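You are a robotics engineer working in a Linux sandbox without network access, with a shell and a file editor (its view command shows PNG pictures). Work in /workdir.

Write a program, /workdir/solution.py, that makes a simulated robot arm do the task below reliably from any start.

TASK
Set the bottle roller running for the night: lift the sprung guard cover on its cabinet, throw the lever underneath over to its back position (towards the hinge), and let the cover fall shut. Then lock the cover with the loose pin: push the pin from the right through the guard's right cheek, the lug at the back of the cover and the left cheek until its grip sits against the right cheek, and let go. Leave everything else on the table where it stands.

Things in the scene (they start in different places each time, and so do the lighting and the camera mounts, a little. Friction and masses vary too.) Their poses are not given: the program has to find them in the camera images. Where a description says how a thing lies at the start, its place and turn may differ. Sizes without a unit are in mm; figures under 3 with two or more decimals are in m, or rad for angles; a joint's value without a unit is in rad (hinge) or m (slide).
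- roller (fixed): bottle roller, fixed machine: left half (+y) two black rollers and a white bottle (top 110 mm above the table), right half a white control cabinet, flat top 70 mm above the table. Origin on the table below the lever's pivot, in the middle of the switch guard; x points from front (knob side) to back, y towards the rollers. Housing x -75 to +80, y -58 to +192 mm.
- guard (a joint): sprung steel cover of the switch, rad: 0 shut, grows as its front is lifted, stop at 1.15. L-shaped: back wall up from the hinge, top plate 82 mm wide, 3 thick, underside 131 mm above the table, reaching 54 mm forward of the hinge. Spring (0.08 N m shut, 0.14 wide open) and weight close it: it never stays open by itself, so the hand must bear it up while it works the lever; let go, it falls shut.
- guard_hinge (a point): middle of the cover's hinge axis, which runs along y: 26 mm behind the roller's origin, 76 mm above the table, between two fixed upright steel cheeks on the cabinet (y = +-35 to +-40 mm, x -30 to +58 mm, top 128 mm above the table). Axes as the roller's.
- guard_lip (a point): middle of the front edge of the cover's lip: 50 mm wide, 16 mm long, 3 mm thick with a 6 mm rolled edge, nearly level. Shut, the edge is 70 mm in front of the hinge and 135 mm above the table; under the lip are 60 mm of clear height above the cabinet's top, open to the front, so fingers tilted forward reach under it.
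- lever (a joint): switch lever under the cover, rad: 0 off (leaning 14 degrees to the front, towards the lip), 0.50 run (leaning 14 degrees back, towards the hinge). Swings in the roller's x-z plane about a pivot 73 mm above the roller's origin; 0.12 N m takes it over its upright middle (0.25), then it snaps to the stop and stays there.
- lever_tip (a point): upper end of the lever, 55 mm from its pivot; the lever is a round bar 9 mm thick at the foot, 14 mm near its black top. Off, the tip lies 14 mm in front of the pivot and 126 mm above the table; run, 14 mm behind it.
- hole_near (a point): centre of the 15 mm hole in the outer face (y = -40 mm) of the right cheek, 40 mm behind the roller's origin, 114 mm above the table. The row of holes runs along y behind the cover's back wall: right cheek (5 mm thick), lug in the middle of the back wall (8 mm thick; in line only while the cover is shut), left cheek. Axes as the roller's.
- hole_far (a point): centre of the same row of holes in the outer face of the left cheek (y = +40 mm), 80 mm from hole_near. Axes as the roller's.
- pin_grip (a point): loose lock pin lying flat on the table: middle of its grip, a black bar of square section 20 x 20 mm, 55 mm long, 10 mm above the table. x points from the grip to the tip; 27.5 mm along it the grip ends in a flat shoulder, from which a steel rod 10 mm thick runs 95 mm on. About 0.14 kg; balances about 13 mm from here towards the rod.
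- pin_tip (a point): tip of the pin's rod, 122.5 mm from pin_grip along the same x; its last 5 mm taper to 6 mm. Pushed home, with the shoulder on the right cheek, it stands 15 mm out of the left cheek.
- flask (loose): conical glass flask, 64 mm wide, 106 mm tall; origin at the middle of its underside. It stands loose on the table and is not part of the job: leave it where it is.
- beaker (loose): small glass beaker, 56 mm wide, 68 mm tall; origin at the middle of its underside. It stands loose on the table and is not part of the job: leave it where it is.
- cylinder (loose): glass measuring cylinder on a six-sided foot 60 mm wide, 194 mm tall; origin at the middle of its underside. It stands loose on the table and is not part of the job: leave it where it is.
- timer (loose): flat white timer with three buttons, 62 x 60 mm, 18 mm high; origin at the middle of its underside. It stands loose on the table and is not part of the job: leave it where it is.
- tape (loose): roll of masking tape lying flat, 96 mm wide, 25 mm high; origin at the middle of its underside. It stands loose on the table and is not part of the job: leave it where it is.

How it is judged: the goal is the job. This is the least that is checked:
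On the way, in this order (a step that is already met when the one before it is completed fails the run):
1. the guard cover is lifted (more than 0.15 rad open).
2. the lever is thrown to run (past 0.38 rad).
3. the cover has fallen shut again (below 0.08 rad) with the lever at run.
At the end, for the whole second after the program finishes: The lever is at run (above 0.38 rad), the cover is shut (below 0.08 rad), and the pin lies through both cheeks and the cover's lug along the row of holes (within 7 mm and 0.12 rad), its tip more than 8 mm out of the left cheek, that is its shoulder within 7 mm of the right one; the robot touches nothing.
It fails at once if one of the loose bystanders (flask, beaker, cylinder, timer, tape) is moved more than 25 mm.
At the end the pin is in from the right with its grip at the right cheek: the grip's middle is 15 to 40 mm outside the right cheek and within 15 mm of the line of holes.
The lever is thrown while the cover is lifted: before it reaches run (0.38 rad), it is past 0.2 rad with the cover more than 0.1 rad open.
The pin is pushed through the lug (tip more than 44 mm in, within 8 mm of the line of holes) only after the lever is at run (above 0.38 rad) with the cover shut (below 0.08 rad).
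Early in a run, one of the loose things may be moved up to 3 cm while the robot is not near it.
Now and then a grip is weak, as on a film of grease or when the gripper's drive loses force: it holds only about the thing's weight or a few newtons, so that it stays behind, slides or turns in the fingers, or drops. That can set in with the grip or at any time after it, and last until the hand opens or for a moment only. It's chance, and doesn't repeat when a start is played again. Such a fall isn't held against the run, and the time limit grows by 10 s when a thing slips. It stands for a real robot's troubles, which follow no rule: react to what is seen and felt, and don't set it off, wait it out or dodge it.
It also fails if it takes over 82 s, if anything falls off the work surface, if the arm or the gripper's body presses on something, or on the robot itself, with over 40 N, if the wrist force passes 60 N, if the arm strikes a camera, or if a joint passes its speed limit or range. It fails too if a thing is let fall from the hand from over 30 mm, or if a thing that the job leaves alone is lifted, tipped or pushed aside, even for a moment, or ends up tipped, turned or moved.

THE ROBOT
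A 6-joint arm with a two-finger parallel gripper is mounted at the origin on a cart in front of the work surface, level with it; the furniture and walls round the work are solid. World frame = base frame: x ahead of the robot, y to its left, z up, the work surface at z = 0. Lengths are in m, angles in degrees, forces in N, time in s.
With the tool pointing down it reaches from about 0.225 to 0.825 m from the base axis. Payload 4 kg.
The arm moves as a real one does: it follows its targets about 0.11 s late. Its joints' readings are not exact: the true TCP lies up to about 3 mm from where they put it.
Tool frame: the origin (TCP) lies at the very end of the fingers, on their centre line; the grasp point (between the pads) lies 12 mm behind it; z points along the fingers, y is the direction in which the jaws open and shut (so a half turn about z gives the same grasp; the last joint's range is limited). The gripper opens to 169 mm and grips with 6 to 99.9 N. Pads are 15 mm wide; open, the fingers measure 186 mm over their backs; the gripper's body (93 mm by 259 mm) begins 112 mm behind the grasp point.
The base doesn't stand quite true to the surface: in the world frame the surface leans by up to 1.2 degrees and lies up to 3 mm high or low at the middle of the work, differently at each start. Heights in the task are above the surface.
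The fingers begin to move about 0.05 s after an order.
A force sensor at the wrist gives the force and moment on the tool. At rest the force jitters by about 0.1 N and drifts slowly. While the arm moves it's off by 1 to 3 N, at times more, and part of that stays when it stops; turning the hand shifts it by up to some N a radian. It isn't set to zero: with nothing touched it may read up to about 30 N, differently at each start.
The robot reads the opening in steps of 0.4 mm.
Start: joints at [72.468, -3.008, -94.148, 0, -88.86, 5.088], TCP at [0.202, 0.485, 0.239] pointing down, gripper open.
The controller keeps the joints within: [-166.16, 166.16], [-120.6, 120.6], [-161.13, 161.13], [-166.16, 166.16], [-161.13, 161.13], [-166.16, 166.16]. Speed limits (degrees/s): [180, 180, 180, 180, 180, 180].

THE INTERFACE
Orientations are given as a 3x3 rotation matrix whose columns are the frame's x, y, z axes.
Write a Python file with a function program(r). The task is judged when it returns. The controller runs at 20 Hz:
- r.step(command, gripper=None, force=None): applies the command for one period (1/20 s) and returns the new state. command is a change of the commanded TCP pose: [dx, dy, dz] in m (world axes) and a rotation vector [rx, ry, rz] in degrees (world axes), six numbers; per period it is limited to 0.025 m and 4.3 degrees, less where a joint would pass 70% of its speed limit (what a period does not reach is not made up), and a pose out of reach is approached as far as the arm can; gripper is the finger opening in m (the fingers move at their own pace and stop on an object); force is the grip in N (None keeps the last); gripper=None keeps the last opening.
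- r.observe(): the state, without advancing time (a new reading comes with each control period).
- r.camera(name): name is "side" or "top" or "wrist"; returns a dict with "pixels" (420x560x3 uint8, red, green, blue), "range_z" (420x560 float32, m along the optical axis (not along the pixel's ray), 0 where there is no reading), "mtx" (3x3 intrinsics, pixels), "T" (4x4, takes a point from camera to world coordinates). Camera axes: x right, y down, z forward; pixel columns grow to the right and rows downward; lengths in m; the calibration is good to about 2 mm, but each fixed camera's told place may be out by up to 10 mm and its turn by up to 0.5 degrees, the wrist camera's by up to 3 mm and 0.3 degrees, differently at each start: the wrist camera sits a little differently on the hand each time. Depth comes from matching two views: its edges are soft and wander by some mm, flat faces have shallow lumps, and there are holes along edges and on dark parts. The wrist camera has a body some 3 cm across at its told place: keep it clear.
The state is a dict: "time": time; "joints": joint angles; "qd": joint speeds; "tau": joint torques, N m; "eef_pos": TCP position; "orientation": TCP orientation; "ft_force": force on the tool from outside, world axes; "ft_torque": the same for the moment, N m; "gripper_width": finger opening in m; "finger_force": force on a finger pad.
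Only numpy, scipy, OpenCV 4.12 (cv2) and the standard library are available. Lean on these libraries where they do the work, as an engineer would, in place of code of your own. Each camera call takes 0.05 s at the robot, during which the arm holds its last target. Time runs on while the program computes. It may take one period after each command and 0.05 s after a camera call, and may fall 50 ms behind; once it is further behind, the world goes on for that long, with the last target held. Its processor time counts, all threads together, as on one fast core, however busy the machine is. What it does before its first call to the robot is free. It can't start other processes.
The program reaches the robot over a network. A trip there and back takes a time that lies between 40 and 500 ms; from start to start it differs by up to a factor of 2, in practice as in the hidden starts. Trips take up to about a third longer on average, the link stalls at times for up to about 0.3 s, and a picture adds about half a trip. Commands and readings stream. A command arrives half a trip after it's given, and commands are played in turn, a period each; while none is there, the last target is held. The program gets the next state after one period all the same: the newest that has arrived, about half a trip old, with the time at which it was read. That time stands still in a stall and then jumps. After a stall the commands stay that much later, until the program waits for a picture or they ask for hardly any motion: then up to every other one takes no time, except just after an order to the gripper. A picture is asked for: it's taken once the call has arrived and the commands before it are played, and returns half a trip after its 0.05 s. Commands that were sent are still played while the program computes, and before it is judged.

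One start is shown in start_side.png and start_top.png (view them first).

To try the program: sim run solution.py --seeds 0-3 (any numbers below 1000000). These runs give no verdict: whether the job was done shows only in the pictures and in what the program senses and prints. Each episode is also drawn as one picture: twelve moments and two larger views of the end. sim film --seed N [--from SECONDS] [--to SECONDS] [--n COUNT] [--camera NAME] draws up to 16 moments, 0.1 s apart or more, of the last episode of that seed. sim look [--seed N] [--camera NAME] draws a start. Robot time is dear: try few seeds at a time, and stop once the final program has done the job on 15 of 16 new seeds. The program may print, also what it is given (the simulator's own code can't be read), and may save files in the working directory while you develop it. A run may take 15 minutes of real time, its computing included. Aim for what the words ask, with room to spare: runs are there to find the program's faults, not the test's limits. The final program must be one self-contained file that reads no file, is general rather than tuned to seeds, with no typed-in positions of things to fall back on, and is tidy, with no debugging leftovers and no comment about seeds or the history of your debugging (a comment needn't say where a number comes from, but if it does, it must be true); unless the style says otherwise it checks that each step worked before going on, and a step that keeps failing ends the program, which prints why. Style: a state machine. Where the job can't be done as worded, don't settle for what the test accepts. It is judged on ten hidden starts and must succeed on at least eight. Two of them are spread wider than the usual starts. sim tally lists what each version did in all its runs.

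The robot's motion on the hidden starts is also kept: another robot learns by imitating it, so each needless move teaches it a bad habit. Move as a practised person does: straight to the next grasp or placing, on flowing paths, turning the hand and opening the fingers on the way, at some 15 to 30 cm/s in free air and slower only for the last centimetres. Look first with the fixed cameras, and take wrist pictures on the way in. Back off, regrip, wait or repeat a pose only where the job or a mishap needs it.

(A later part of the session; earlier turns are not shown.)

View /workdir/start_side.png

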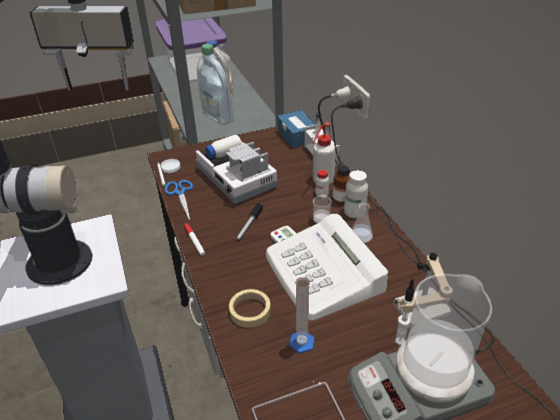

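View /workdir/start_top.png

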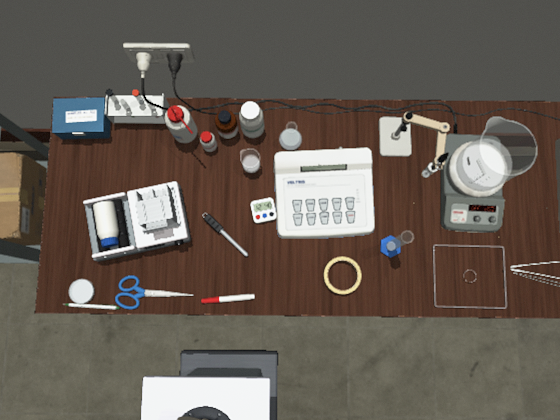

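```bash
cd /workdir; python3 - <<'E'
a=open('dev/a_head.py').read()
a=a.replace('''"""Start the bottle roller and lock its guard with the pin.

Lengths are in metres, angles in degrees, forces in newtons.  Frames are 4x4 matrices.
"""''','''"""Start the bottle roller and lock its guard with the pin.

The nearly shut fingers, tilted forward, scoop the cover up and push the lever over in one stroke.
The pin is then gripped near its balance point with its rod in front of the wrist camera, so that
one picture shows both the rod and the guard before it is pushed home.

Lengths are in metres, angles in degrees, forces in newtons.  Frames are 4x4 matrices.
A pose is [x, y, z, yaw, pitch, roll] of the hand, with all angles zero when it points straight down.
"""''')
a=a.replace("166.16]) - 3.0","166.16]) - 1.5")
a=a.replace("from scipy import ndimage","from scipy import ndimage, stats")
a=a.replace('''HAND_DOWN = np.diag([1.0, -1.0, -1.0, 1.0])
''','''HAND_DOWN = np.diag([1.0, -1.0, -1.0, 1.0])
SENSOR_TO_TIP = 0.24
OPEN, NEARLY_SHUT, GRIP_FORCE = 0.044, 0.003, 25.0

# Boxes (x from, x to, y from, y to, lowest z) round the hand, with z up from the finger tips
HAND_BOXES = [(-0.008, 0.008, -0.032, 0.032, 0.0), (-0.010, 0.010, -0.046, 0.046, 0.045),
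              (-0.030, 0.030, -0.085, 0.085, 0.100), (-0.047, 0.047, -0.130, 0.130, 0.124),
              (0.047, 0.100, 0.003, 0.041, 0.205)]
MARGIN = 0.025
''')
a=a.replace('''SHOULDER, TIP = 0.0275, 0.1225
''','''SHOULDER, TIP, HOLD_AT = 0.0275, 0.1225, 0.012
ROD = TIP - SHOULDER
''')
a=a.replace('"""Tool frame -> [x, y, z, yaw, pitch, roll], with the yaw that the last joint reaches it by."""','"""The pose of a hand frame (z up along the fingers), with the yaw that the last joint reaches it by."""')
a=a.replace("Rotation.from_matrix((T @ HAND_DOWN)[:3, :3])","Rotation.from_matrix(T[:3, :3])")
a=a.replace("return frame(pose[:3], *pose[3:]) @ HAND_DOWN","return frame(pose[:3], *pose[3:])")
a=a.replace("    return T @ frame((0, 0, HAND), yaw=q[5] + 180.0)","    return T @ frame((0, 0, HAND), yaw=q[5] + 180.0) @ HAND_DOWN")
a=a.replace('''def within_range(poses):''','''def turned_into_range(pose):
    """The pose with its yaw eased, if need be, to what the last joint can do."""
    pose = pose.copy()
    for _ in range(2):
        q6 = joints_for(pose)[0, 5]
        pose[3] += q6 - np.clip(q6, 1.5 - JOINT_RANGE[5], JOINT_RANGE[5] - 1.5)
    return pose


def within_range(poses):''')
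open('dev/a_head.py','w').write(a)

b=open('dev/b_see.py').read()
b=b.replace('''        values = cv2.remap(image, uv.reshape(-1, uv.shape[-2], 2), None, cv2.INTER_LINEAR,
                           borderMode=cv2.BORDER_REPLICATE)''','''        values = cv2.remap(image, uv.reshape(-1, uv.shape[-2], 2), None, cv2.INTER_LINEAR)''')
b=b.replace('''seen at points of the frame ref."""''','''seen at points of the frame ref; zero outside the picture."""''')
i=b.index('class HeightMap');j=b.index('def roller_heights')
b=b[:i]+'''CELL, MAP_CORNER, MAP_SHAPE = 0.005, np.array([0.2, -0.75]), (140, 260)


def height_map(points):
    """The highest of the points (table frame) in each cell of the work area."""
    cells = np.round((points[:, :2] - MAP_CORNER) / CELL).astype(int)
    keep = ((cells >= 0) & (cells < MAP_SHAPE)).all(axis=1) & (points[:, 2] > 0)
    heights = np.zeros(MAP_SHAPE, np.float32)
    np.maximum.at(heights, tuple(cells[keep].T), points[keep, 2].astype(np.float32))
    return heights


def tops(points):
    """The upper surface of whatever stands on the table, one point per cell."""
    heights = height_map(points)
    cells = np.argwhere(heights > 0.012)
    return np.c_[MAP_CORNER + cells * CELL, heights[tuple(cells.T)]]


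def hand_pixels(pic, hand, rim):
    """The pixels that show the gripper, and those within rim pixels of them."""
    p = pic.cloud(hand)
    x, y = np.abs(p[..., 0]), np.abs(p[..., 1])
    fingers = (x < 0.03) & (y < 0.06) & (p[..., 2] > -0.02)
    body = (x < 0.11) & (y < 0.15) & (p[..., 2] > 0.085)
    return ndimage.maximum_filter(pic.valid & (fingers | body), 2 * rim + 1)


'''+b[j:]
i=b.index('def find_roller');j=b.index('# Straight edges')
b=b[:i]+'''def find_roller(pic, table):
    """The roller's frame, to about a centimetre, by matching its shape to the height map."""
    seen = np.minimum(cv2.medianBlur(height_map(pic.cloud(table)[pic.valid]), 3), 0.15)
    offsets = grid(np.arange(-30, 31) * CELL, np.arange(-24, 47) * CELL)

    def match(image, yaw, stride):
        x, y, _ = np.moveaxis(apply(frame(yaw=-yaw), offsets[::stride, ::stride]), -1, 0)
        mask = ((np.abs(x - 0.002) < 0.095) & (np.abs(y - 0.067) < 0.143)).astype(np.float32)
        errors = cv2.matchTemplate(image[::stride, ::stride].copy(), roller_heights(x, y).astype(np.float32),
                                   cv2.TM_SQDIFF, mask=mask)
        error, _, (j, i), _ = cv2.minMaxLoc(errors / mask.sum())
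        return error, yaw, i * stride, j * stride

    _, rough_yaw, i, j = min(match(seen, yaw, 2) for yaw in range(-42, 43, 6))
    i0, j0 = max(i - 4, 0), max(j - 4, 0)
    window = seen[i0:i + offsets.shape[0] + 4, j0:j + offsets.shape[1] + 4]
    error, yaw, i, j = min(match(window, rough_yaw + turn, 1) for turn in range(-6, 7, 2))
    if error > 0.028 ** 2:
        raise Failure('the roller is not in view')
    return table @ frame(np.r_[MAP_CORNER + np.array([i0 + i, j0 + j]) * CELL - offsets[0, 0, :2], 0], yaw)


'''+b[j:]
i=b.index('def cover_by_depth');j=b.index('    step = 0.00025')
b=b[:i]+'''def cover_plane(pic, roller):
    """Height above the shut position and slope (rad) of the cover's top plate, or None if it isn't seen."""
    p = pic.cloud(roller)[pic.valid]
    p = p[(np.abs(p[:, 0]) < 0.022) & (np.abs(p[:, 1]) < 0.034) & (np.abs(p[:, 2] - COVER_TOP - 0.003) < 0.015)]
    if len(p) < 300:
        return None
    p = p[np.abs(p[:, 2] - np.median(p[:, 2])) < 0.006]
    (height, slope), _ = robust_fit(np.c_[np.ones(len(p)), p[:, 0]], p[:, 2], (0.004, 0.002, 0.002))
    return height - COVER_TOP, -slope


def cover_is_shut(pic, roller):
    plane = cover_plane(pic, roller)
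    return plane is not None and abs(plane[0]) < 0.007 and abs(plane[1]) < 0.06


def cover_by_depth(pic, roller, turns):
    """The roller's frame from the outline and height of the shut cover, or None if that isn't seen."""
    plane = cover_plane(pic, roller)
    if plane is None:
        return None
    roller = roller @ frame((0, 0, plane[0]))
    level = np.abs(pic.cloud(roller)[..., 2] - COVER_TOP - 0.0005) < 0.004
    votes = np.where(level, 1, -1).astype(np.float32) * pic.valid
    steps = np.arange(-78, 79, 1.5) * 0.001
    x, y, _ = np.moveaxis(grid(steps[17:-17], steps[17:-17]), -1, 0)
    shape = (((np.abs(x - 0.001) < 0.0285) & (np.abs(y) < 0.041))
             | ((np.abs(x + 0.030) < 0.0155) & (np.abs(y) < 0.025))).astype(np.float32)
    best = (-1.0,)
    for yaw in turns:
        seen = pic.sample(roller @ frame(yaw=yaw), grid(steps, steps, COVER_TOP), votes)
        _, match, _, (j, i) = cv2.minMaxLoc(cv2.matchTemplate(seen, shape, cv2.TM_CCORR))
        best = max(best, (match / max(seen[seen > 0].sum(), 1.0), yaw, i, j))
    match, yaw, i, j = best
    return roller @ frame(yaw=yaw) @ frame((steps[i + 35], steps[j + 35], 0)) if match > 0.75 else None


def refine_roller(pic, roller, heading_known=False):
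    """The roller's frame from a wrist picture: height from depth, place and heading from colour edges."""
    roller = cover_by_depth(pic, roller, [0.0] if heading_known else np.arange(-7.5, 7.6, 1.5))
    if roller is None:
        return None
'''+b[j:]
b=b.replace('''    across, shifts, yaws = np.arange(-48, 49) * step, np.arange(-12, 13), np.arange(-3.5, 3.51, 0.1)
    brightness = np.log(pic.rgb.mean(axis=2) + 10.0)
''','''    across, shifts = np.arange(-48, 49) * step, np.arange(-12, 13)
    yaws = np.arange(-1.0, 1.01, 0.1) if heading_known else np.arange(-4.0, 4.01, 0.1)
    brightness = np.log(cv2.cvtColor(pic.rgb, cv2.COLOR_RGB2GRAY) + 10.0)
''')
b=b.replace('''        slope = np.sqrt(np.abs(ndimage.gaussian_filter(profile, (1.0, 2.0), order=(0, 1))))
''','''        slope = np.sqrt(np.abs(ndimage.gaussian_filter(profile, (1.0, 2.0), order=(0, 1))))
        slope *= ndimage.minimum_filter(profile > 2.0, (7, 21))
''')
i=b.index('def colourless');j=b.index('def pin_match')
b=b[:i]+'''def brightest(rgb):
    return np.maximum(np.maximum(rgb[..., 0], rgb[..., 1]), rgb[..., 2])


def colourless(rgb):
    """True for black, grey and white, false for the brown table even in shadow."""
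    high, low = brightest(rgb), -brightest(-rgb)
    return (high - low < 0.16 * high + 2.0) & (high > 0)


def blackish(rgb):
    return colourless(rgb) & (brightest(rgb) < 85)


'''+b[j:]
b=b.replace("middles = ys[10:-10][both_edges.argmax(axis=1)]","middles = ys[10:-10][both_edges.argmax(axis=1)]")
b+='''
def held_pin(pic, hand):
    """The pin's frame within the hand frame, from the rod's ridge in the depth picture; None if it isn't seen."""
    depth = np.where(pic.valid, pic.depth, 1.0).astype(np.float32)
    ridge = cv2.morphologyEx(depth, cv2.MORPH_BLACKHAT, np.ones((1, 45), np.uint8)) > 0.010
    p = pic.cloud(hand)
    reach = np.hypot(p[..., 0], p[..., 2] - 0.005)
    rod = (pic.valid & ridge & (p[..., 0] > 0.016) & (reach > 0.036) & (reach < 0.104)
           & (np.abs(p[..., 1]) < 0.010 + 0.3 * p[..., 0]) & (p[..., 2] < 0.08))
    rows = np.flatnonzero(rod.sum(axis=1) >= 5)
    if len(rows) < 30:
        return None
    depth = np.where(rod, depth, np.inf)[rows]
    crest = (depth < np.partition(depth, 2, axis=1)[:, 2:3] + 0.0015)[..., None]
    x, y, z = ((p[rows] * crest).sum(axis=1) / crest.sum(axis=1)).T
    rise, z0 = stats.siegelslopes(z, x)
    veer, y0 = stats.siegelslopes(y, x)
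    on_line = np.abs(z - z0 - rise * x) < 0.002 * np.hypot(1, rise)
    if on_line.sum() < 25:
        return None
    rise, z0 = np.polyfit(x[on_line], z[on_line], 1)
    pitch = -np.degrees(np.arctan(rise))
    pin = frame((0, y0, z0), pitch=pitch) @ frame((0, 0, -0.0047), np.degrees(veer / np.hypot(1, rise)))
    pad = apply(inverse(pin), (0, 0, 0.005))
    if np.hypot(pad[1], pad[2]) > 0.025:
        return None
    pin = refine_pin(pic, hand @ pin @ frame((pad[0] - HOLD_AT, 0, 0)))
    return None if pin is None else inverse(hand) @ pin


def shoulder_gap(pic, hole):
    """How far the shoulder of the pin in the holes is from the cheek; None if no pin is seen in them.

    The frame hole lies in the near hole, with x along the row.
    """
    p = pic.cloud(hole)[pic.valid]
    bay = p[(np.abs(p[:, 0] - 0.020) < 0.009) & (np.abs(p[:, 1]) < 0.004)]
    if np.count_nonzero(np.abs(bay[:, 2] - 0.004) < 0.007) < 40:
        return None
    gaps = np.arange(-0.004, 0.070, 0.0005)
    black = blackish(pic.sample(hole, grid(-gaps, [-0.003, 0.0, 0.003], 0.008))).sum(axis=1) >= 2
    grip = np.flatnonzero(np.convolve(black, np.ones(20), 'valid') == 20)
    if not len(grip):
        return None
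    # Seen from beyond it, the cover's edge hides a little of the grip.
    eye = apply(inverse(hole), pic.T[:3, 3])
    hidden = 0.001 + max(eye[0], 0.0) / eye[2] * 0.006
    return gaps[grip[0]] - hidden

'''
b=b.replace("xs = SHOULDER + np.arange(-0.012, 0.0121, step)","xs = SHOULDER + np.arange(-0.016, 0.0201, step)")
b=b.replace("the cover's edge hides","the cheek's top hides")
open('dev/b_see.py','w').write(b)
E
cat > dev/c_job.py <<'E'

# ---------------------------------------------------------------- planning

def clearance(poses, obstacles, boxes):
    """The least distance from the boxes to the obstacles at each pose, up to MARGIN.

    Heights are known better than outlines, so room above a thing counts double.
    """
    gaps = []
    for pose in np.atleast_2d(poses):
        near = obstacles[(np.abs(obstacles[:, 0] - pose[0]) < 0.25) & (np.abs(obstacles[:, 1] - pose[1]) < 0.25)
                         & (obstacles[:, 2] > pose[2] - 0.07)]
        x, y, z = apply(inverse(to_frame(pose)), near).T[:, None]
        x0, x1, y0, y1, low = np.transpose(boxes)[..., None]
        outside = np.array([np.maximum(x0 - x, x - x1), np.maximum(y0 - y, y - y1), 2 * (low - z)])
        distance = np.linalg.norm(np.maximum(outside, 0), axis=0) + np.minimum(outside.max(axis=0), 0)
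        gaps.append(distance.min(initial=MARGIN))
    return np.array(gaps)


def boxes_with(pin):
    """The hand's boxes and those round a pin that has the frame pin in the hand."""
    middles = apply(pin, [(x, 0, 0) for x in np.linspace(-0.030, TIP - 0.010, 6)])
    return HAND_BOXES + [(x - 0.015, x + 0.015, y - 0.010, y + 0.010, z - 0.010) for x, y, z in middles]


def route(start, goal, obstacles, boxes=HAND_BOXES):
    """Legs from start to goal: straight if that is clear, else bowed upward or towards the base."""
    enough = min(clearance([start, goal], obstacles, boxes).min(), MARGIN) - 0.003
    best = (-np.inf, None)
    for height, pull, share in ((0, 0, 0.25), (0.17, 0, 0.25), (0, 0.05, 0.2), (0.17, 0.05, 0.15), (0.17, 0, 0),
                                (0.17, 0.09, 0.05), (0.23, 0, 0.15), (0.23, 0, 0), (0.28, 0, 0)):
        vias = np.array([start + share * (goal - start), goal - max(share, 0.2) * (goal - start)])
        vias[:, 2] = np.maximum(vias[:, 2], height)
        vias[0, :2] *= 1 - pull / np.linalg.norm(vias[0, :2])
        corners = [start, *vias, goal]
        path = np.vstack([np.linspace(a, b, 2 + int(max(np.linalg.norm((b - a)[:3]) / 0.02, abs(b[3] - a[3]) / 8)))[1:]
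                          for a, b in zip(corners, corners[1:])])
        gap = clearance(path, obstacles, boxes).min() if within_range(path).all() else -np.inf
        if gap > best[0]:
            best = (gap, corners[1:])
        if gap >= enough:
            break
    if best[0] < min(0.004, enough):
        raise Failure('there is no clear way for the hand')
    return [(pose, FAST) for pose in best[1]]


def room_for_cheek(pin):
    """How far the fingers stay behind the shoulder of a pin that has the frame pin in the hand."""
    return SHOULDER - apply(inverse(pin), [(0.0075, 0, 0), (0.0075, 0, 0.032)])[:, 0].max()


def plan_grasp(pin, obstacles):
    """The most upright grasp near the pin's balance point that keeps the hand clear of its neighbours."""
    options = sorted((abs(pitch) / 10 + abs(roll) / 4 + (HOLD_AT - along) / 0.006 + (pitch > 0) / 2, along, pitch, roll)
                     for along in (HOLD_AT, 0.004, -0.006) for pitch in (0, -10, -20, -30, 10, 20)
                     for roll in (0, -6, 6, -12, 12))
    best = (np.inf,)
    for awkwardness, along, pitch, roll in options:
        if awkwardness >= best[0]:
            break
        lift = 0.005 * abs(np.sin(np.radians(pitch))) + 0.022 * abs(np.sin(np.radians(roll)))
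        hand = pin @ frame((along, 0, lift), pitch=pitch, roll=roll) @ frame((0, 0, -0.005))
        pose = turned_into_range(to_pose(hand))
        gap = clearance(pose, obstacles, HAND_BOXES)[0]
        cost = awkwardness + 10 * (1 - gap / MARGIN) ** 2 + 20 * (gap < 0.006)
        if cost < best[0] and within_range(pose)[0]:
            best = (cost, gap, pose)
    if len(best) == 1 or best[1] < 0.002:
        raise Failure('the pin lies where the hand cannot take it')
    return best[2]


def backed_off(pose, distance):
    """The pose drawn back along the fingers."""
    return turned_into_range(np.r_[apply(to_frame(pose), (0, 0, distance)), pose[3:]])


# ---------------------------------------------------------------- moving

class Arm:
    """Streams poses to the robot and keeps its newest state."""

    def __init__(self, robot):
        self.robot = robot
        self.state = robot.observe()
        joints = np.asarray(self.state['joints'])
        at_start = np.abs(joints - START_JOINTS).max() < 1.0
        self.pose = to_pose(forward_kinematics(START_JOINTS if at_start else joints))
        self.camera_to_hand = inverse(robot.camera('wrist')['T']) @ self.hand

    @property
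    def hand(self):
        """The hand's frame as last read."""
        T = np.eye(4)
        T[:3, :3], T[:3, 3] = self.state['orientation'], self.state['eef_pos']
        return T @ HAND_DOWN

    @property
    def width(self):
        return self.state['gripper_width']

    @property
    def load(self):
        """Force on the finger tips along the hand's -x, from the wrist moment; not zeroed."""
        return self.hand[:3, 1] @ self.state['ft_torque'] / SENSOR_TO_TIP

    def step(self, pose, opening=None):
        old, new = orientations(np.array([self.pose, pose]))
        turn = Rotation.from_matrix(new @ old.T).as_rotvec(degrees=True)
        self.state = self.robot.step(np.r_[pose[:3] - self.pose[:3], turn], gripper=opening,
                                     force=None if opening is None else GRIP_FORCE)
        self.pose = pose

    def move(self, legs, opening=None, until=lambda: False, blend=0.4):
        """Follows the legs; stops early and returns True when until() holds."""
        for pose in trajectory(self.pose, legs, blend):
            self.step(pose, opening)
            opening = None
            if until():
                return True
        return False

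    def hold(self, until, timeout, opening=None):
        """Stays put until until() holds (True) or timeout seconds of readings have passed (False)."""
        end = self.state['time'] + timeout
        while self.state['time'] < end:
            self.step(self.pose, opening)
            opening = None
            if until():
                return True
        return False

    def arrived(self):
        return np.linalg.norm(self.state['eef_pos'] - self.pose[:3]) < 0.0015

    def grip(self):
        """Shuts the fingers; True if they now hold something as wide as the pin's grip."""
        self.hold(lambda: self.width < 0.005 or (self.width < 0.022 and self.state['finger_force'] > 5), 1.2, 0.0)
        return 0.017 < self.width < 0.029

    def let_go(self):
        if not self.hold(lambda: self.width > 0.032, 2.0, OPEN):
            raise Failure('the fingers do not open')

    def look(self, camera):
        picture = Picture(self.robot.camera(camera))
        self.state = self.robot.observe()
        return picture


# ---------------------------------------------------------------- the job

class Job:
    """The state machine: each state is a method that returns the next state, the last one None."""
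    MOST_VISITS = 5
    AIM_HEIGHT, AIM_GAP = 0.045, 0.014

    def __init__(self, robot):
        self.arm = Arm(robot)
        self.overview = None      # first top picture, with the arm out of the way
        self.table = None
        self.roller = None
        self.obstacles = None     # tops of everything but the pin, world frame
        self.pin = None           # the pin where it lies
        self.pin_home = None      # the hand's pose at the first grasp: a free spot to lay the pin down
        self.held = None          # the pin in the hand frame
        self.gap = None           # from the shoulder to the cheek, once the pin is in the holes
        self.trouble = ''

    def run(self):
        state, visits = self.survey, {}
        while state:
            visits[state] = visits.get(state, 0) + 1
            if visits[state] > self.MOST_VISITS:
                raise Failure(f'{state.__name__} keeps failing: {self.trouble}')
            state = state()

    def retry(self, state, trouble):
        self.trouble = trouble
        print(f"{self.arm.state['time']:.1f} s: {trouble}")
        return state

    def at_switch(self, x, z):
        """The pose with the tips at (x, z) of the roller's frame and the fingers tilted forward."""
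        return to_pose(self.roller @ frame((x, 0, z), pitch=-30))

    def before_switch(self):
        return self.at_switch(-0.100, 0.180)

    @property
    def hole(self):
        return self.roller @ frame(HOLE, yaw=90)

    def at_hole(self, depth, height=0.0):
        """The pose that has the held pin's tip this deep in the row of holes, or this high above it."""
        return to_pose(self.hole @ frame((depth - TIP, 0, height)) @ inverse(self.held))

    def tip_depth(self):
        return apply(inverse(self.hole) @ self.arm.hand @ self.held, (TIP, 0, 0))[0]

    def pin_lost(self):
        return self.arm.width < 0.006

    # ---- the lever

    def survey(self):
        self.overview = self.arm.look('top')
        self.table = find_table(self.overview)
        self.roller = find_roller(self.overview, self.table)
        self.obstacles = apply(self.table, tops(self.overview.cloud(self.table)[self.overview.valid]))
        self.arm.move(route(self.arm.pose, self.before_switch(), self.obstacles), NEARLY_SHUT)
        return self.find_guard

    def find_guard(self):
        pic = self.arm.look('wrist')
        self.table = find_table(pic)
        x, y, _ = apply(inverse(self.table), self.roller[:3, 3])
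        roller = refine_roller(pic, self.table @ frame((x, y, 0), heading(self.roller)))
        if roller is None:
            return self.retry(self.find_guard, 'the shut cover is not where the top camera put it')
        self.roller = roller
        return self.throw_lever

    def throw_lever(self):
        """One stroke: the fingers' upper edge bears the lip up while their tips take the lever over."""
        arm, trace, to_roller = self.arm, [], inverse(self.roller)
        free = arm.load

        def pressing():
            trace.append((apply(to_roller, arm.state['eef_pos'])[0], arm.load - free))
            return trace[-1][1] > 7.0

        stroke = [(self.at_switch(-0.072, 0.116), 0.2), (self.at_switch(-0.050, 0.106), 0.1),
                  (self.at_switch(-0.028, 0.112), 0.055), (self.at_switch(-0.005, 0.112), 0.03)]
        if not arm.move(stroke, until=pressing):
            arm.hold(lambda: pressing() or arm.arrived(), 0.8)
        x, load = np.transpose(trace)
        load = ndimage.median_filter(load, 3, mode='nearest')
        cover_borne = load[-1] > 0.3
        snapped = load[(x > -0.030) & (x < -0.012)].max(initial=0.0) > load[-1] + 1.0
        if cover_borne and snapped:
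            return self.shut_cover
        # No clear snap: the lever is at run only if its stop is felt where it should be.
        at_stop = load[-1] > 5.0 or arm.move([(self.at_switch(0.005, 0.112), 0.005)],
                                             until=lambda: pressing() or trace[-1][1] > 5.0)
        if at_stop and trace[-1][0] > -0.009:
            return self.shut_cover
        self.withdraw()
        return self.retry(self.find_guard, 'the lever was not felt to go over')

    def withdraw(self):
        self.arm.move([(self.at_switch(-0.045, 0.109), 0.09), (self.at_switch(-0.075, 0.115), 0.15),
                       (self.before_switch(), FAST)])

    def shut_cover(self):
        self.withdraw()
        return self.check_cover

    def check_cover(self):
        if not cover_is_shut(self.arm.look('wrist'), self.roller):
            return self.retry(self.check_cover, 'the cover has not fallen shut')
        return self.locate_pin

    # ---- fetching the pin

    def locate_pin(self):
        """Finds the pin, and what stands round it now, with the fixed cameras."""
        pic = self.arm.look('top')
        table = find_table(self.overview)
        points, before = pic.cloud(table), self.overview.cloud(table)
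        hidden = hand_pixels(pic, self.arm.hand, 6) | ndimage.maximum_filter(pic.valid & (points[..., 2] > 0.23), 13)
        seen = np.vstack([points[pic.valid & ~hidden], before[self.overview.valid & hidden]])
        self.obstacles = apply(self.table, tops(seen))
        highest = 0.035 if self.pin_home is None else 0.17
        pin = find_pin(pic, table, highest)
        if pin is None:
            side = self.arm.look('side')
            table = find_table(side)
            pin = find_pin(side, table, highest)
        if pin is None:
            away = to_pose(self.roller @ frame((-0.14, 0.16, 0.22)))
            self.arm.move(route(self.arm.pose, away, self.obstacles))
            return self.retry(self.locate_pin, 'the pin is not in view')
        self.pin = self.table @ inverse(table) @ pin
        self.obstacles = self.without_pin(self.obstacles)
        return self.reach_pin

    def without_pin(self, points):
        x, y, z = apply(inverse(self.pin), points).T
        return points[(x < -0.048) | (x > TIP + 0.012) | (np.abs(y) > 0.022) | (z > 0.022)]

    def reach_pin(self):
        """Goes over the pin and takes its exact place, and that of its neighbours, from the wrist camera."""
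        arm = self.arm
        over = backed_off(plan_grasp(self.pin, self.obstacles), 0.125)
        arm.move(route(arm.pose, over, self.obstacles), OPEN)
        pic = arm.look('wrist')
        table = find_table(pic)
        pin = find_pin(pic, table, apply(inverse(table), self.pin[:3, 3])[2] + 0.030)
        if pin is None:
            return self.retry(self.locate_pin, 'the pin is not under the hand')
        shift = (pin - self.pin)[:3, 3]
        self.pin = pin
        near = pic.cloud(table)[pic.valid & ~hand_pixels(pic, pic.T @ arm.camera_to_hand, 8)]
        self.obstacles = np.vstack([self.obstacles + shift * (np.linalg.norm(shift) < 0.025),
                                    self.without_pin(apply(table, tops(near)))])
        return self.grasp_pin

    def grasp_pin(self):
        arm = self.arm
        grasp = plan_grasp(self.pin, self.obstacles)
        free = arm.state['ft_force']
        legs = [(backed_off(grasp, 0.095), 0.2), (backed_off(grasp, 0.022), 0.2), (grasp, 0.06)]
        blocked = arm.move(legs, until=lambda: np.linalg.norm(arm.state['ft_force'] - free) > 15.0)
        if blocked or not arm.grip():
            arm.move([(backed_off(grasp, 0.125), 0.2)], OPEN)
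            return self.retry(self.reach_pin, 'the fingers did not get hold of the grip')
        if self.pin_home is None:
            self.pin_home = grasp
        # The jaws turn the pin into line with them.
        lying = inverse(to_frame(grasp)) @ self.pin
        self.held = frame(lying[:3, 3] * [1, 0, 1], pitch=-np.degrees(np.arcsin(lying[2, 0])))
        return self.carry_pin

    def carry_pin(self):
        arm = self.arm
        lifted = backed_off(arm.pose, 0.100)
        legs = route(lifted, self.at_hole(-self.AIM_GAP, self.AIM_HEIGHT), self.obstacles, boxes_with(self.held))
        arm.move([(lifted, 0.2)] + legs, until=self.pin_lost)
        return self.recover_pin if self.pin_lost() else self.aim_pin

    # ---- locking

    def aim_pin(self):
        """Measures the rod and the guard in the same picture, so that the camera's errors cancel."""
        arm = self.arm
        pic = arm.look('wrist')
        if self.pin_lost():
            return self.recover_pin
        held = held_pin(pic, pic.T @ arm.camera_to_hand)
        if held is None:
            self.held = frame((0, 0, 0.005), pitch=70 if arm.width > 0.015 else -50) @ frame((-HOLD_AT, 0, 0))
            return self.retry(self.lay_pin_down, 'the pin has swung out of view in the fingers')
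        self.held = held
        lean = np.degrees(np.arcsin(held[2, 0]))
        if arm.width < 0.017 or not -38 < lean < 25 or room_for_cheek(held) < -0.020:
            return self.retry(self.lay_pin_down, 'the pin has slipped too far in the fingers')
        roller = refine_roller(pic, self.roller, heading_known=True)
        if roller is None or not cover_is_shut(pic, roller):
            arm.move([(self.at_hole(-self.AIM_GAP, self.AIM_HEIGHT + 0.025), 0.15)])
            return self.retry(self.aim_pin, 'the shut cover is not seen beyond the pin')
        self.roller = roller
        body = [box for box in HAND_BOXES if box[4] > 0.09]
        if clearance([self.at_hole(d) for d in (0, ROD / 2, ROD)], self.obstacles, body).min() < 0.004:
            return self.retry(self.lay_pin_down, 'held like this, the pin leaves no room for the hand')
        return self.insert_pin

    def insert_pin(self):
        end = ROD + min(0.0015, room_for_cheek(self.held) - 0.003)
        return self.push([(self.at_hole(-self.AIM_GAP, 0.012), 0.12), (self.at_hole(-self.AIM_GAP + 0.003), 0.06),
                          (self.at_hole(0.008), 0.03), (self.at_hole(end - 0.008), 0.06), (self.at_hole(end), 0.025)],
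                         free_before=-0.007)

    def push(self, legs, free_before=-np.inf):
        """Pushes the pin along the legs; the load is zeroed while its tip is less deep than free_before."""
        arm = self.arm
        free, width = arm.load, arm.width

        def stuck():
            nonlocal free
            if self.tip_depth() < free_before and abs(arm.load - free) < 3.0:
                free = arm.load
            return abs(arm.load - free) > 6.0 or arm.width < min(width, 0.020) - 0.003

        stopped = arm.move(legs, until=stuck)
        if self.pin_lost():
            return self.recover_pin
        if stopped and self.tip_depth() < ROD - 0.012:
            return self.retry(self.back_out, 'the pin did not go in')
        return self.check_seat

    def check_seat(self):
        self.gap = shoulder_gap(self.arm.look('wrist'), self.hole)
        if self.pin_lost() and self.gap is None:
            return self.recover_pin
        if self.gap is None or self.gap > 0.040:
            return self.retry(self.back_out, 'the pin is not through the lug')
        if self.gap > 0.003:
            return self.retry(self.push_home, 'the grip has stopped short of the cheek')
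        return self.release_pin

    def release_pin(self):
        arm = self.arm
        arm.let_go()
        arm.move([(backed_off(arm.pose, 0.060), 0.15)])
        self.gap = shoulder_gap(arm.look('wrist'), self.hole)
        if self.gap is None:
            return self.retry(self.locate_pin, 'the pin has not stayed in the holes')
        if self.gap > 0.004:
            return self.retry(self.push_home, 'the pin has slid back')
        print('The lever is at run and the cover is shut and locked.')
        return None

    # ---- mishaps

    def push_home(self):
        """Takes a fresh grip on the pin that rests in the holes and pushes it the rest of the way."""
        arm = self.arm
        arm.let_go()
        self.held = frame((0, 0, 0.005))
        arm.move([(self.at_hole(ROD - self.gap, -0.003), 0.1)])
        if not arm.grip():
            arm.let_go()
            arm.move([(backed_off(arm.pose, 0.060), 0.15)])
            return self.retry(self.locate_pin, 'the grip is not in front of the holes')
        arm.hold(arm.arrived, 0.3)
        return self.push([(self.at_hole(ROD + 0.0015, -0.002), 0.025)])

    def back_out(self):
        arm = self.arm
        arm.move([(self.at_hole(-self.AIM_GAP - 0.012), 0.08), (self.at_hole(-self.AIM_GAP, self.AIM_HEIGHT), 0.12)],
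                 until=self.pin_lost)
        return self.aim_pin

    def lay_pin_down(self):
        """Lays the pin where it was found, as level as the hand can tilt it, for a fresh grasp."""
        arm = self.arm
        droop = -np.degrees(np.arcsin(self.held[2, 0]))
        down = self.pin_home.copy()
        down[2] += 0.003
        down[4] = np.clip(-droop, -35, 30)
        hanging = -apply(frame(pitch=down[4]) @ self.held, [(TIP, 0, 0), (-SHOULDER, 0, 0)])[:, 2].min()
        down = turned_into_range(down)
        over, touch = (down + [0, 0, max(hanging, 0) + height, 0, 0, 0] for height in (0.110, 0.015))
        if clearance(down, self.obstacles, HAND_BOXES)[0] < 0.006:
            down[4] = over[4] = touch[4] = self.pin_home[4]
        if arm.move(route(arm.pose, over, self.obstacles, boxes_with(self.held)), until=self.pin_lost):
            return self.recover_pin
        free = arm.state['ft_force']
        arm.move([(touch, 0.15), (down, 0.03)], until=lambda: np.linalg.norm(arm.state['ft_force'] - free) > 15.0)
        if arm.pose[2] > down[2] + 0.020:
            raise Failure('the pin cannot be laid down')
        arm.let_go()
        arm.move([(turned_into_range(self.pin_home + [0, 0, 0.125, 0, 0, 0]), 0.2)])
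        self.pin = to_frame(self.pin_home) @ frame((-HOLD_AT, 0, 0.005), pitch=-self.pin_home[4])
        return self.reach_pin

    def recover_pin(self):
        """The pin has left the fingers: lifts the hand clear and looks for it again."""
        arm = self.arm
        arm.move([(backed_off(arm.pose, max(0.0, 0.165 - arm.pose[2])), 0.2)], OPEN)
        self.gap = shoulder_gap(arm.look('wrist'), self.hole)
        in_holes = self.gap is not None and self.gap < 0.050
        return self.retry(self.push_home if in_holes else self.locate_pin, 'the pin has slipped out of the fingers')


def program(r):
    try:
        Job(r).run()
    except Failure as why:
        print(f'Stopped: {why}')
E
cat > dev/wrap.py <<'E'

import pickle, hashlib, traceback, time as _t
class Rec:
    def __init__(s,r): s.r=r;s.log=[];s.pics=[];s.tag='init'
    def observe(s): return s.r.observe()
    def step(s,c,gripper=None,force=None):
        st=s.r.step(c,gripper=gripper,force=force);s.log.append((s.tag,st,np.array(c),gripper));return st
    def camera(s,n):
        p=s.r.camera(n);s.pics.append((s.tag,n,p,s.r.observe()));return p
def program(r):
    rec=Rec(r);job=Job(rec);snaps=[]
    def wrapm(name,f):
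        def g():
            rec.tag=name;t0=job.arm.state['time'];n0=len(rec.log);nx=f();extra=''
            L=[l[1] for l in rec.log[n0:]]
            if name=='aim_pin': 
                d=inverse(snaps[-1][1]['roller'])@job.roller
                extra='held %s yaw %.1f pitch %.1f droller %s %.1f'%((job.held[:3,3]*1e3).round(1),heading(job.held),-np.degrees(np.arcsin(job.held[2,0])),(d[:3,3]*1e3).round(1),heading(d))
            if name in('check_seat','release_pin'): extra='gap %s'%(None if job.gap is None else round(job.gap*1e3,1))
            if name=='grasp_pin': extra='pose %s w %.1f'%(job.arm.pose.round(3).tolist(),job.arm.width*1e3)
            if name in('insert_pin','throw_lever','push_home','grasp_pin') and L: extra+=' maxF %.1f'%max(np.linalg.norm(l['ft_force']-L[0]['ft_force']) for l in L)
            out.append('%s %.1f %s'%(name,job.arm.state['time']-t0,extra))
            snaps.append((name,{k:getattr(job,k) for k in('roller','table','pin','held','gap','obstacles')}))
            return nx
        g.__name__=name;return g
    out=[]
    for n in 'survey find_guard throw_lever shut_cover check_cover locate_pin reach_pin grasp_pin carry_pin aim_pin insert_pin check_seat release_pin push_home back_out lay_pin_down recover_pin'.split(): setattr(job,n,wrapm(n,getattr(job,n)))
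    if 'HOOK' in globals(): HOOK(job,rec)
    try: job.run()
    except Failure as w: print('Stopped:',w)
    except Exception: print(traceback.format_exc())
    h=hashlib.md5(job.overview.T.tobytes()).hexdigest()[:6]
    print('ID',h,' | '.join(out))
    pickle.dump((rec.log,rec.pics,snaps,job.arm.camera_to_hand),open(f'/workdir/data/r_{h}.pkl','wb'))
E
cat > dev/build.sh <<'E'
cd /workdir; cat dev/a_head.py dev/b_see.py dev/c_job.py > solution.py; cat solution.py dev/wrap.py > dev/dbg.py
E
cat > dev/run.sh <<'E'
cd /workdir; sh dev/build.sh; sim run ${2:-dev/dbg.py} --seeds $1 | tee data/last.txt
python3 - <<'P'
import re,os
for s,h in re.findall(r'seed (\d+): .*?ID (\w+)',open('data/last.txt').read(),re.S):
    if os.path.exists(f'data/r_{h}.pkl'): os.rename(f'data/r_{h}.pkl',f'data/R{s}.pkl')
P
E
sh dev/build.sh; cat > dev/t2.py <<'E'
import pickle,time,sys
sys.path.insert(0,'.')
from solution import *
np.set_printoptions(suppress=True,linewidth=200)
p,log=pickle.load(open('data/e3.pkl','rb'))
def H(s):
    T=np.eye(4);T[:3,:3]=s['orientation'];T[:3,3]=s['eef_pos'];return T@HAND_DOWN
c2h=inverse(p['i1']['T'])@H(p['i1s'])
for k in ('g0','g1','i0','i1'):
    pic=Picture(p[k]);t=time.process_time();q=held_pin(pic,pic.T@c2h);print(k,time.process_time()-t,q[:3,3].round(4),heading(q),np.degrees(q[2,0]))
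for k in ('ro','i0','i1','i2','i3','lev'):
    pic=Picture(p[k]);t=time.process_time();q=refine_roller(pic,p['roller'],k!='ro');t=time.process_time()-t
    print(k,t,cover_plane(pic,p['roller']),shoulder_gap(pic,p['roller']@frame(HOLE,90)))
    if q is not None:q=inverse(p['roller'])@q;print('   ',q[:3,3].round(4),heading(q))
pic=Picture(p['pin']);c=pic.cloud(pic.T@c2h)[pic.valid];c=c[c[:,2]>-.005]
for z in np.arange(0,.15,.01):
    m=abs(c[:,2]-z-.005)<.005
    if m.sum()>10: print(round(z,2),np.percentile(c[m,0],[5,50,97]).round(3),np.percentile(c[m,1],[1,99]).round(3))
pic=Picture(p['ro']);c=pic.cloud(p['roller'])[pic.valid];c=c[(c[:,0]>.08)&(c[:,0]<.22)];print('tall',np.percentile(c[:,2],[99,100]))
for s in range(20):
    d=pickle.load(open(f'data/F{s}.pkl','rb'));pic=Picture(d['top']);tb=find_table(pic);t0=time.process_time();ro=find_roller(pic,tb);t1=time.process_time()
    j=Job.__new__(Job);j.roller=ro;j.pin=find_pin(pic,tb);ob=j.without_pin(apply(tb,tops(pic.cloud(tb)[pic.valid])))
    t2=time.process_time();g=plan_grasp(j.pin,ob);t3=time.process_time()
    lying=inverse(to_frame(g))@j.pin;j.held=frame(lying[:3,3]*[1,0,1],pitch=-np.degrees(np.arcsin(lying[2,0])))
    st=to_pose(forward_kinematics(START_JOINTS));r0=route(st,j.before_switch(),ob);r1=route(j.before_switch(),backed_off(g,.125),ob);t4=time.process_time();r2=route(backed_off(g,.1),j.at_hole(-.014,.045),ob,boxes_with(j.held));t5=time.process_time()
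    dev=lambda a,r:((r[0][0]-(a+.25*(r[2][0]-a)))[:4]*[1e3,1e3,1e3,1]).round().tolist()
    print(s,np.round([t1-t0,t3-t2,t5-t4],2),ro[:2,3].round(3),round(heading(ro)),'g',g[3:].round(),lying[0,3].round(3),round(heading(lying)),clearance(g,ob,HAND_BOXES).round(3),dev(st,r0),dev(j.before_switch(),r1),dev(backed_off(g,.1),r2),clearance([j.at_hole(x) for x in(0,.05,.095)],ob,HAND_BOXES[2:]).min().round(3))
E
OMP_NUM_THREADS=1 python3 dev/t2.py
```

```text
g0 0.028516838000000044 [-0.011  -0.0003  0.006 ] -0.03714479467087796 -0.18027315478216768
g1 0.028364475999999916 [-0.011  -0.0005  0.006 ] 0.05914455148035821 -0.13937991221976617
i0 0.024123829999999957 [-0.011  -0.0005  0.0055] 0.04615686658127785 0.037560788849801206
i1 0.029805850000000023 [-0.011  -0.0005  0.0059] 0.0665450109344938 -0.11868953309011127
ro 0.104619236 (np.float64(1.3117897264713907e-05), np.float64(-0.0067537040720761846)) None
    [0. 0. 0.] -0.09999999999999504
i0 0.03377275600000007 (np.float64(0.001207510346160623), np.float64(0.0053204366619362545)) None
    [-0.0003  0.0023  0.0012] -0.6000000000000002
i1 0.030309772000000068 (np.float64(0.0012081370576735584), np.float64(0.006457588918891425)) None
    [-0.0003  0.0023  0.0012] -0.6000000000000002
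i2 0.03253647599999998 (np.float64(0.0012793500374827516), np.float64(0.0036475933694548415)) -0.0012759976488780625
    [-0.003   0.0018  0.0013] -0.7000000000000002
i3 0.03177503100000001 (np.float64(0.0009883975374761211), np.float64(0.0017151883961853286)) -0.0015410185445883526
    [-0.0008  0.0015  0.001 ] -0.3999999999999999
Traceback (most recent call last):
  File "/workdir/dev/t2.py", line 12, in <module>
    pic=Picture(p[k]);t=time.process_time();q=refine_roller(pic,p['roller'],k!='ro');t=time.process_time()-t
                                              ~~~~~~~~~~~~~^^^^^^^^^^^^^^^^^^^^^^^^^
  File "/workdir/solution.py", line 310, in refine_roller
    roller = cover_by_depth(pic, roller, [0.0] if heading_known else np.arange(-7.5, 7.6, 1.5))
  File "/workdir/solution.py", line 304, in cover_by_depth
    match, yaw, i, j = best
    ^^^^^^^^^^^^^^^^
ValueError: not enough values to unpack (expected 4, got 1)
```

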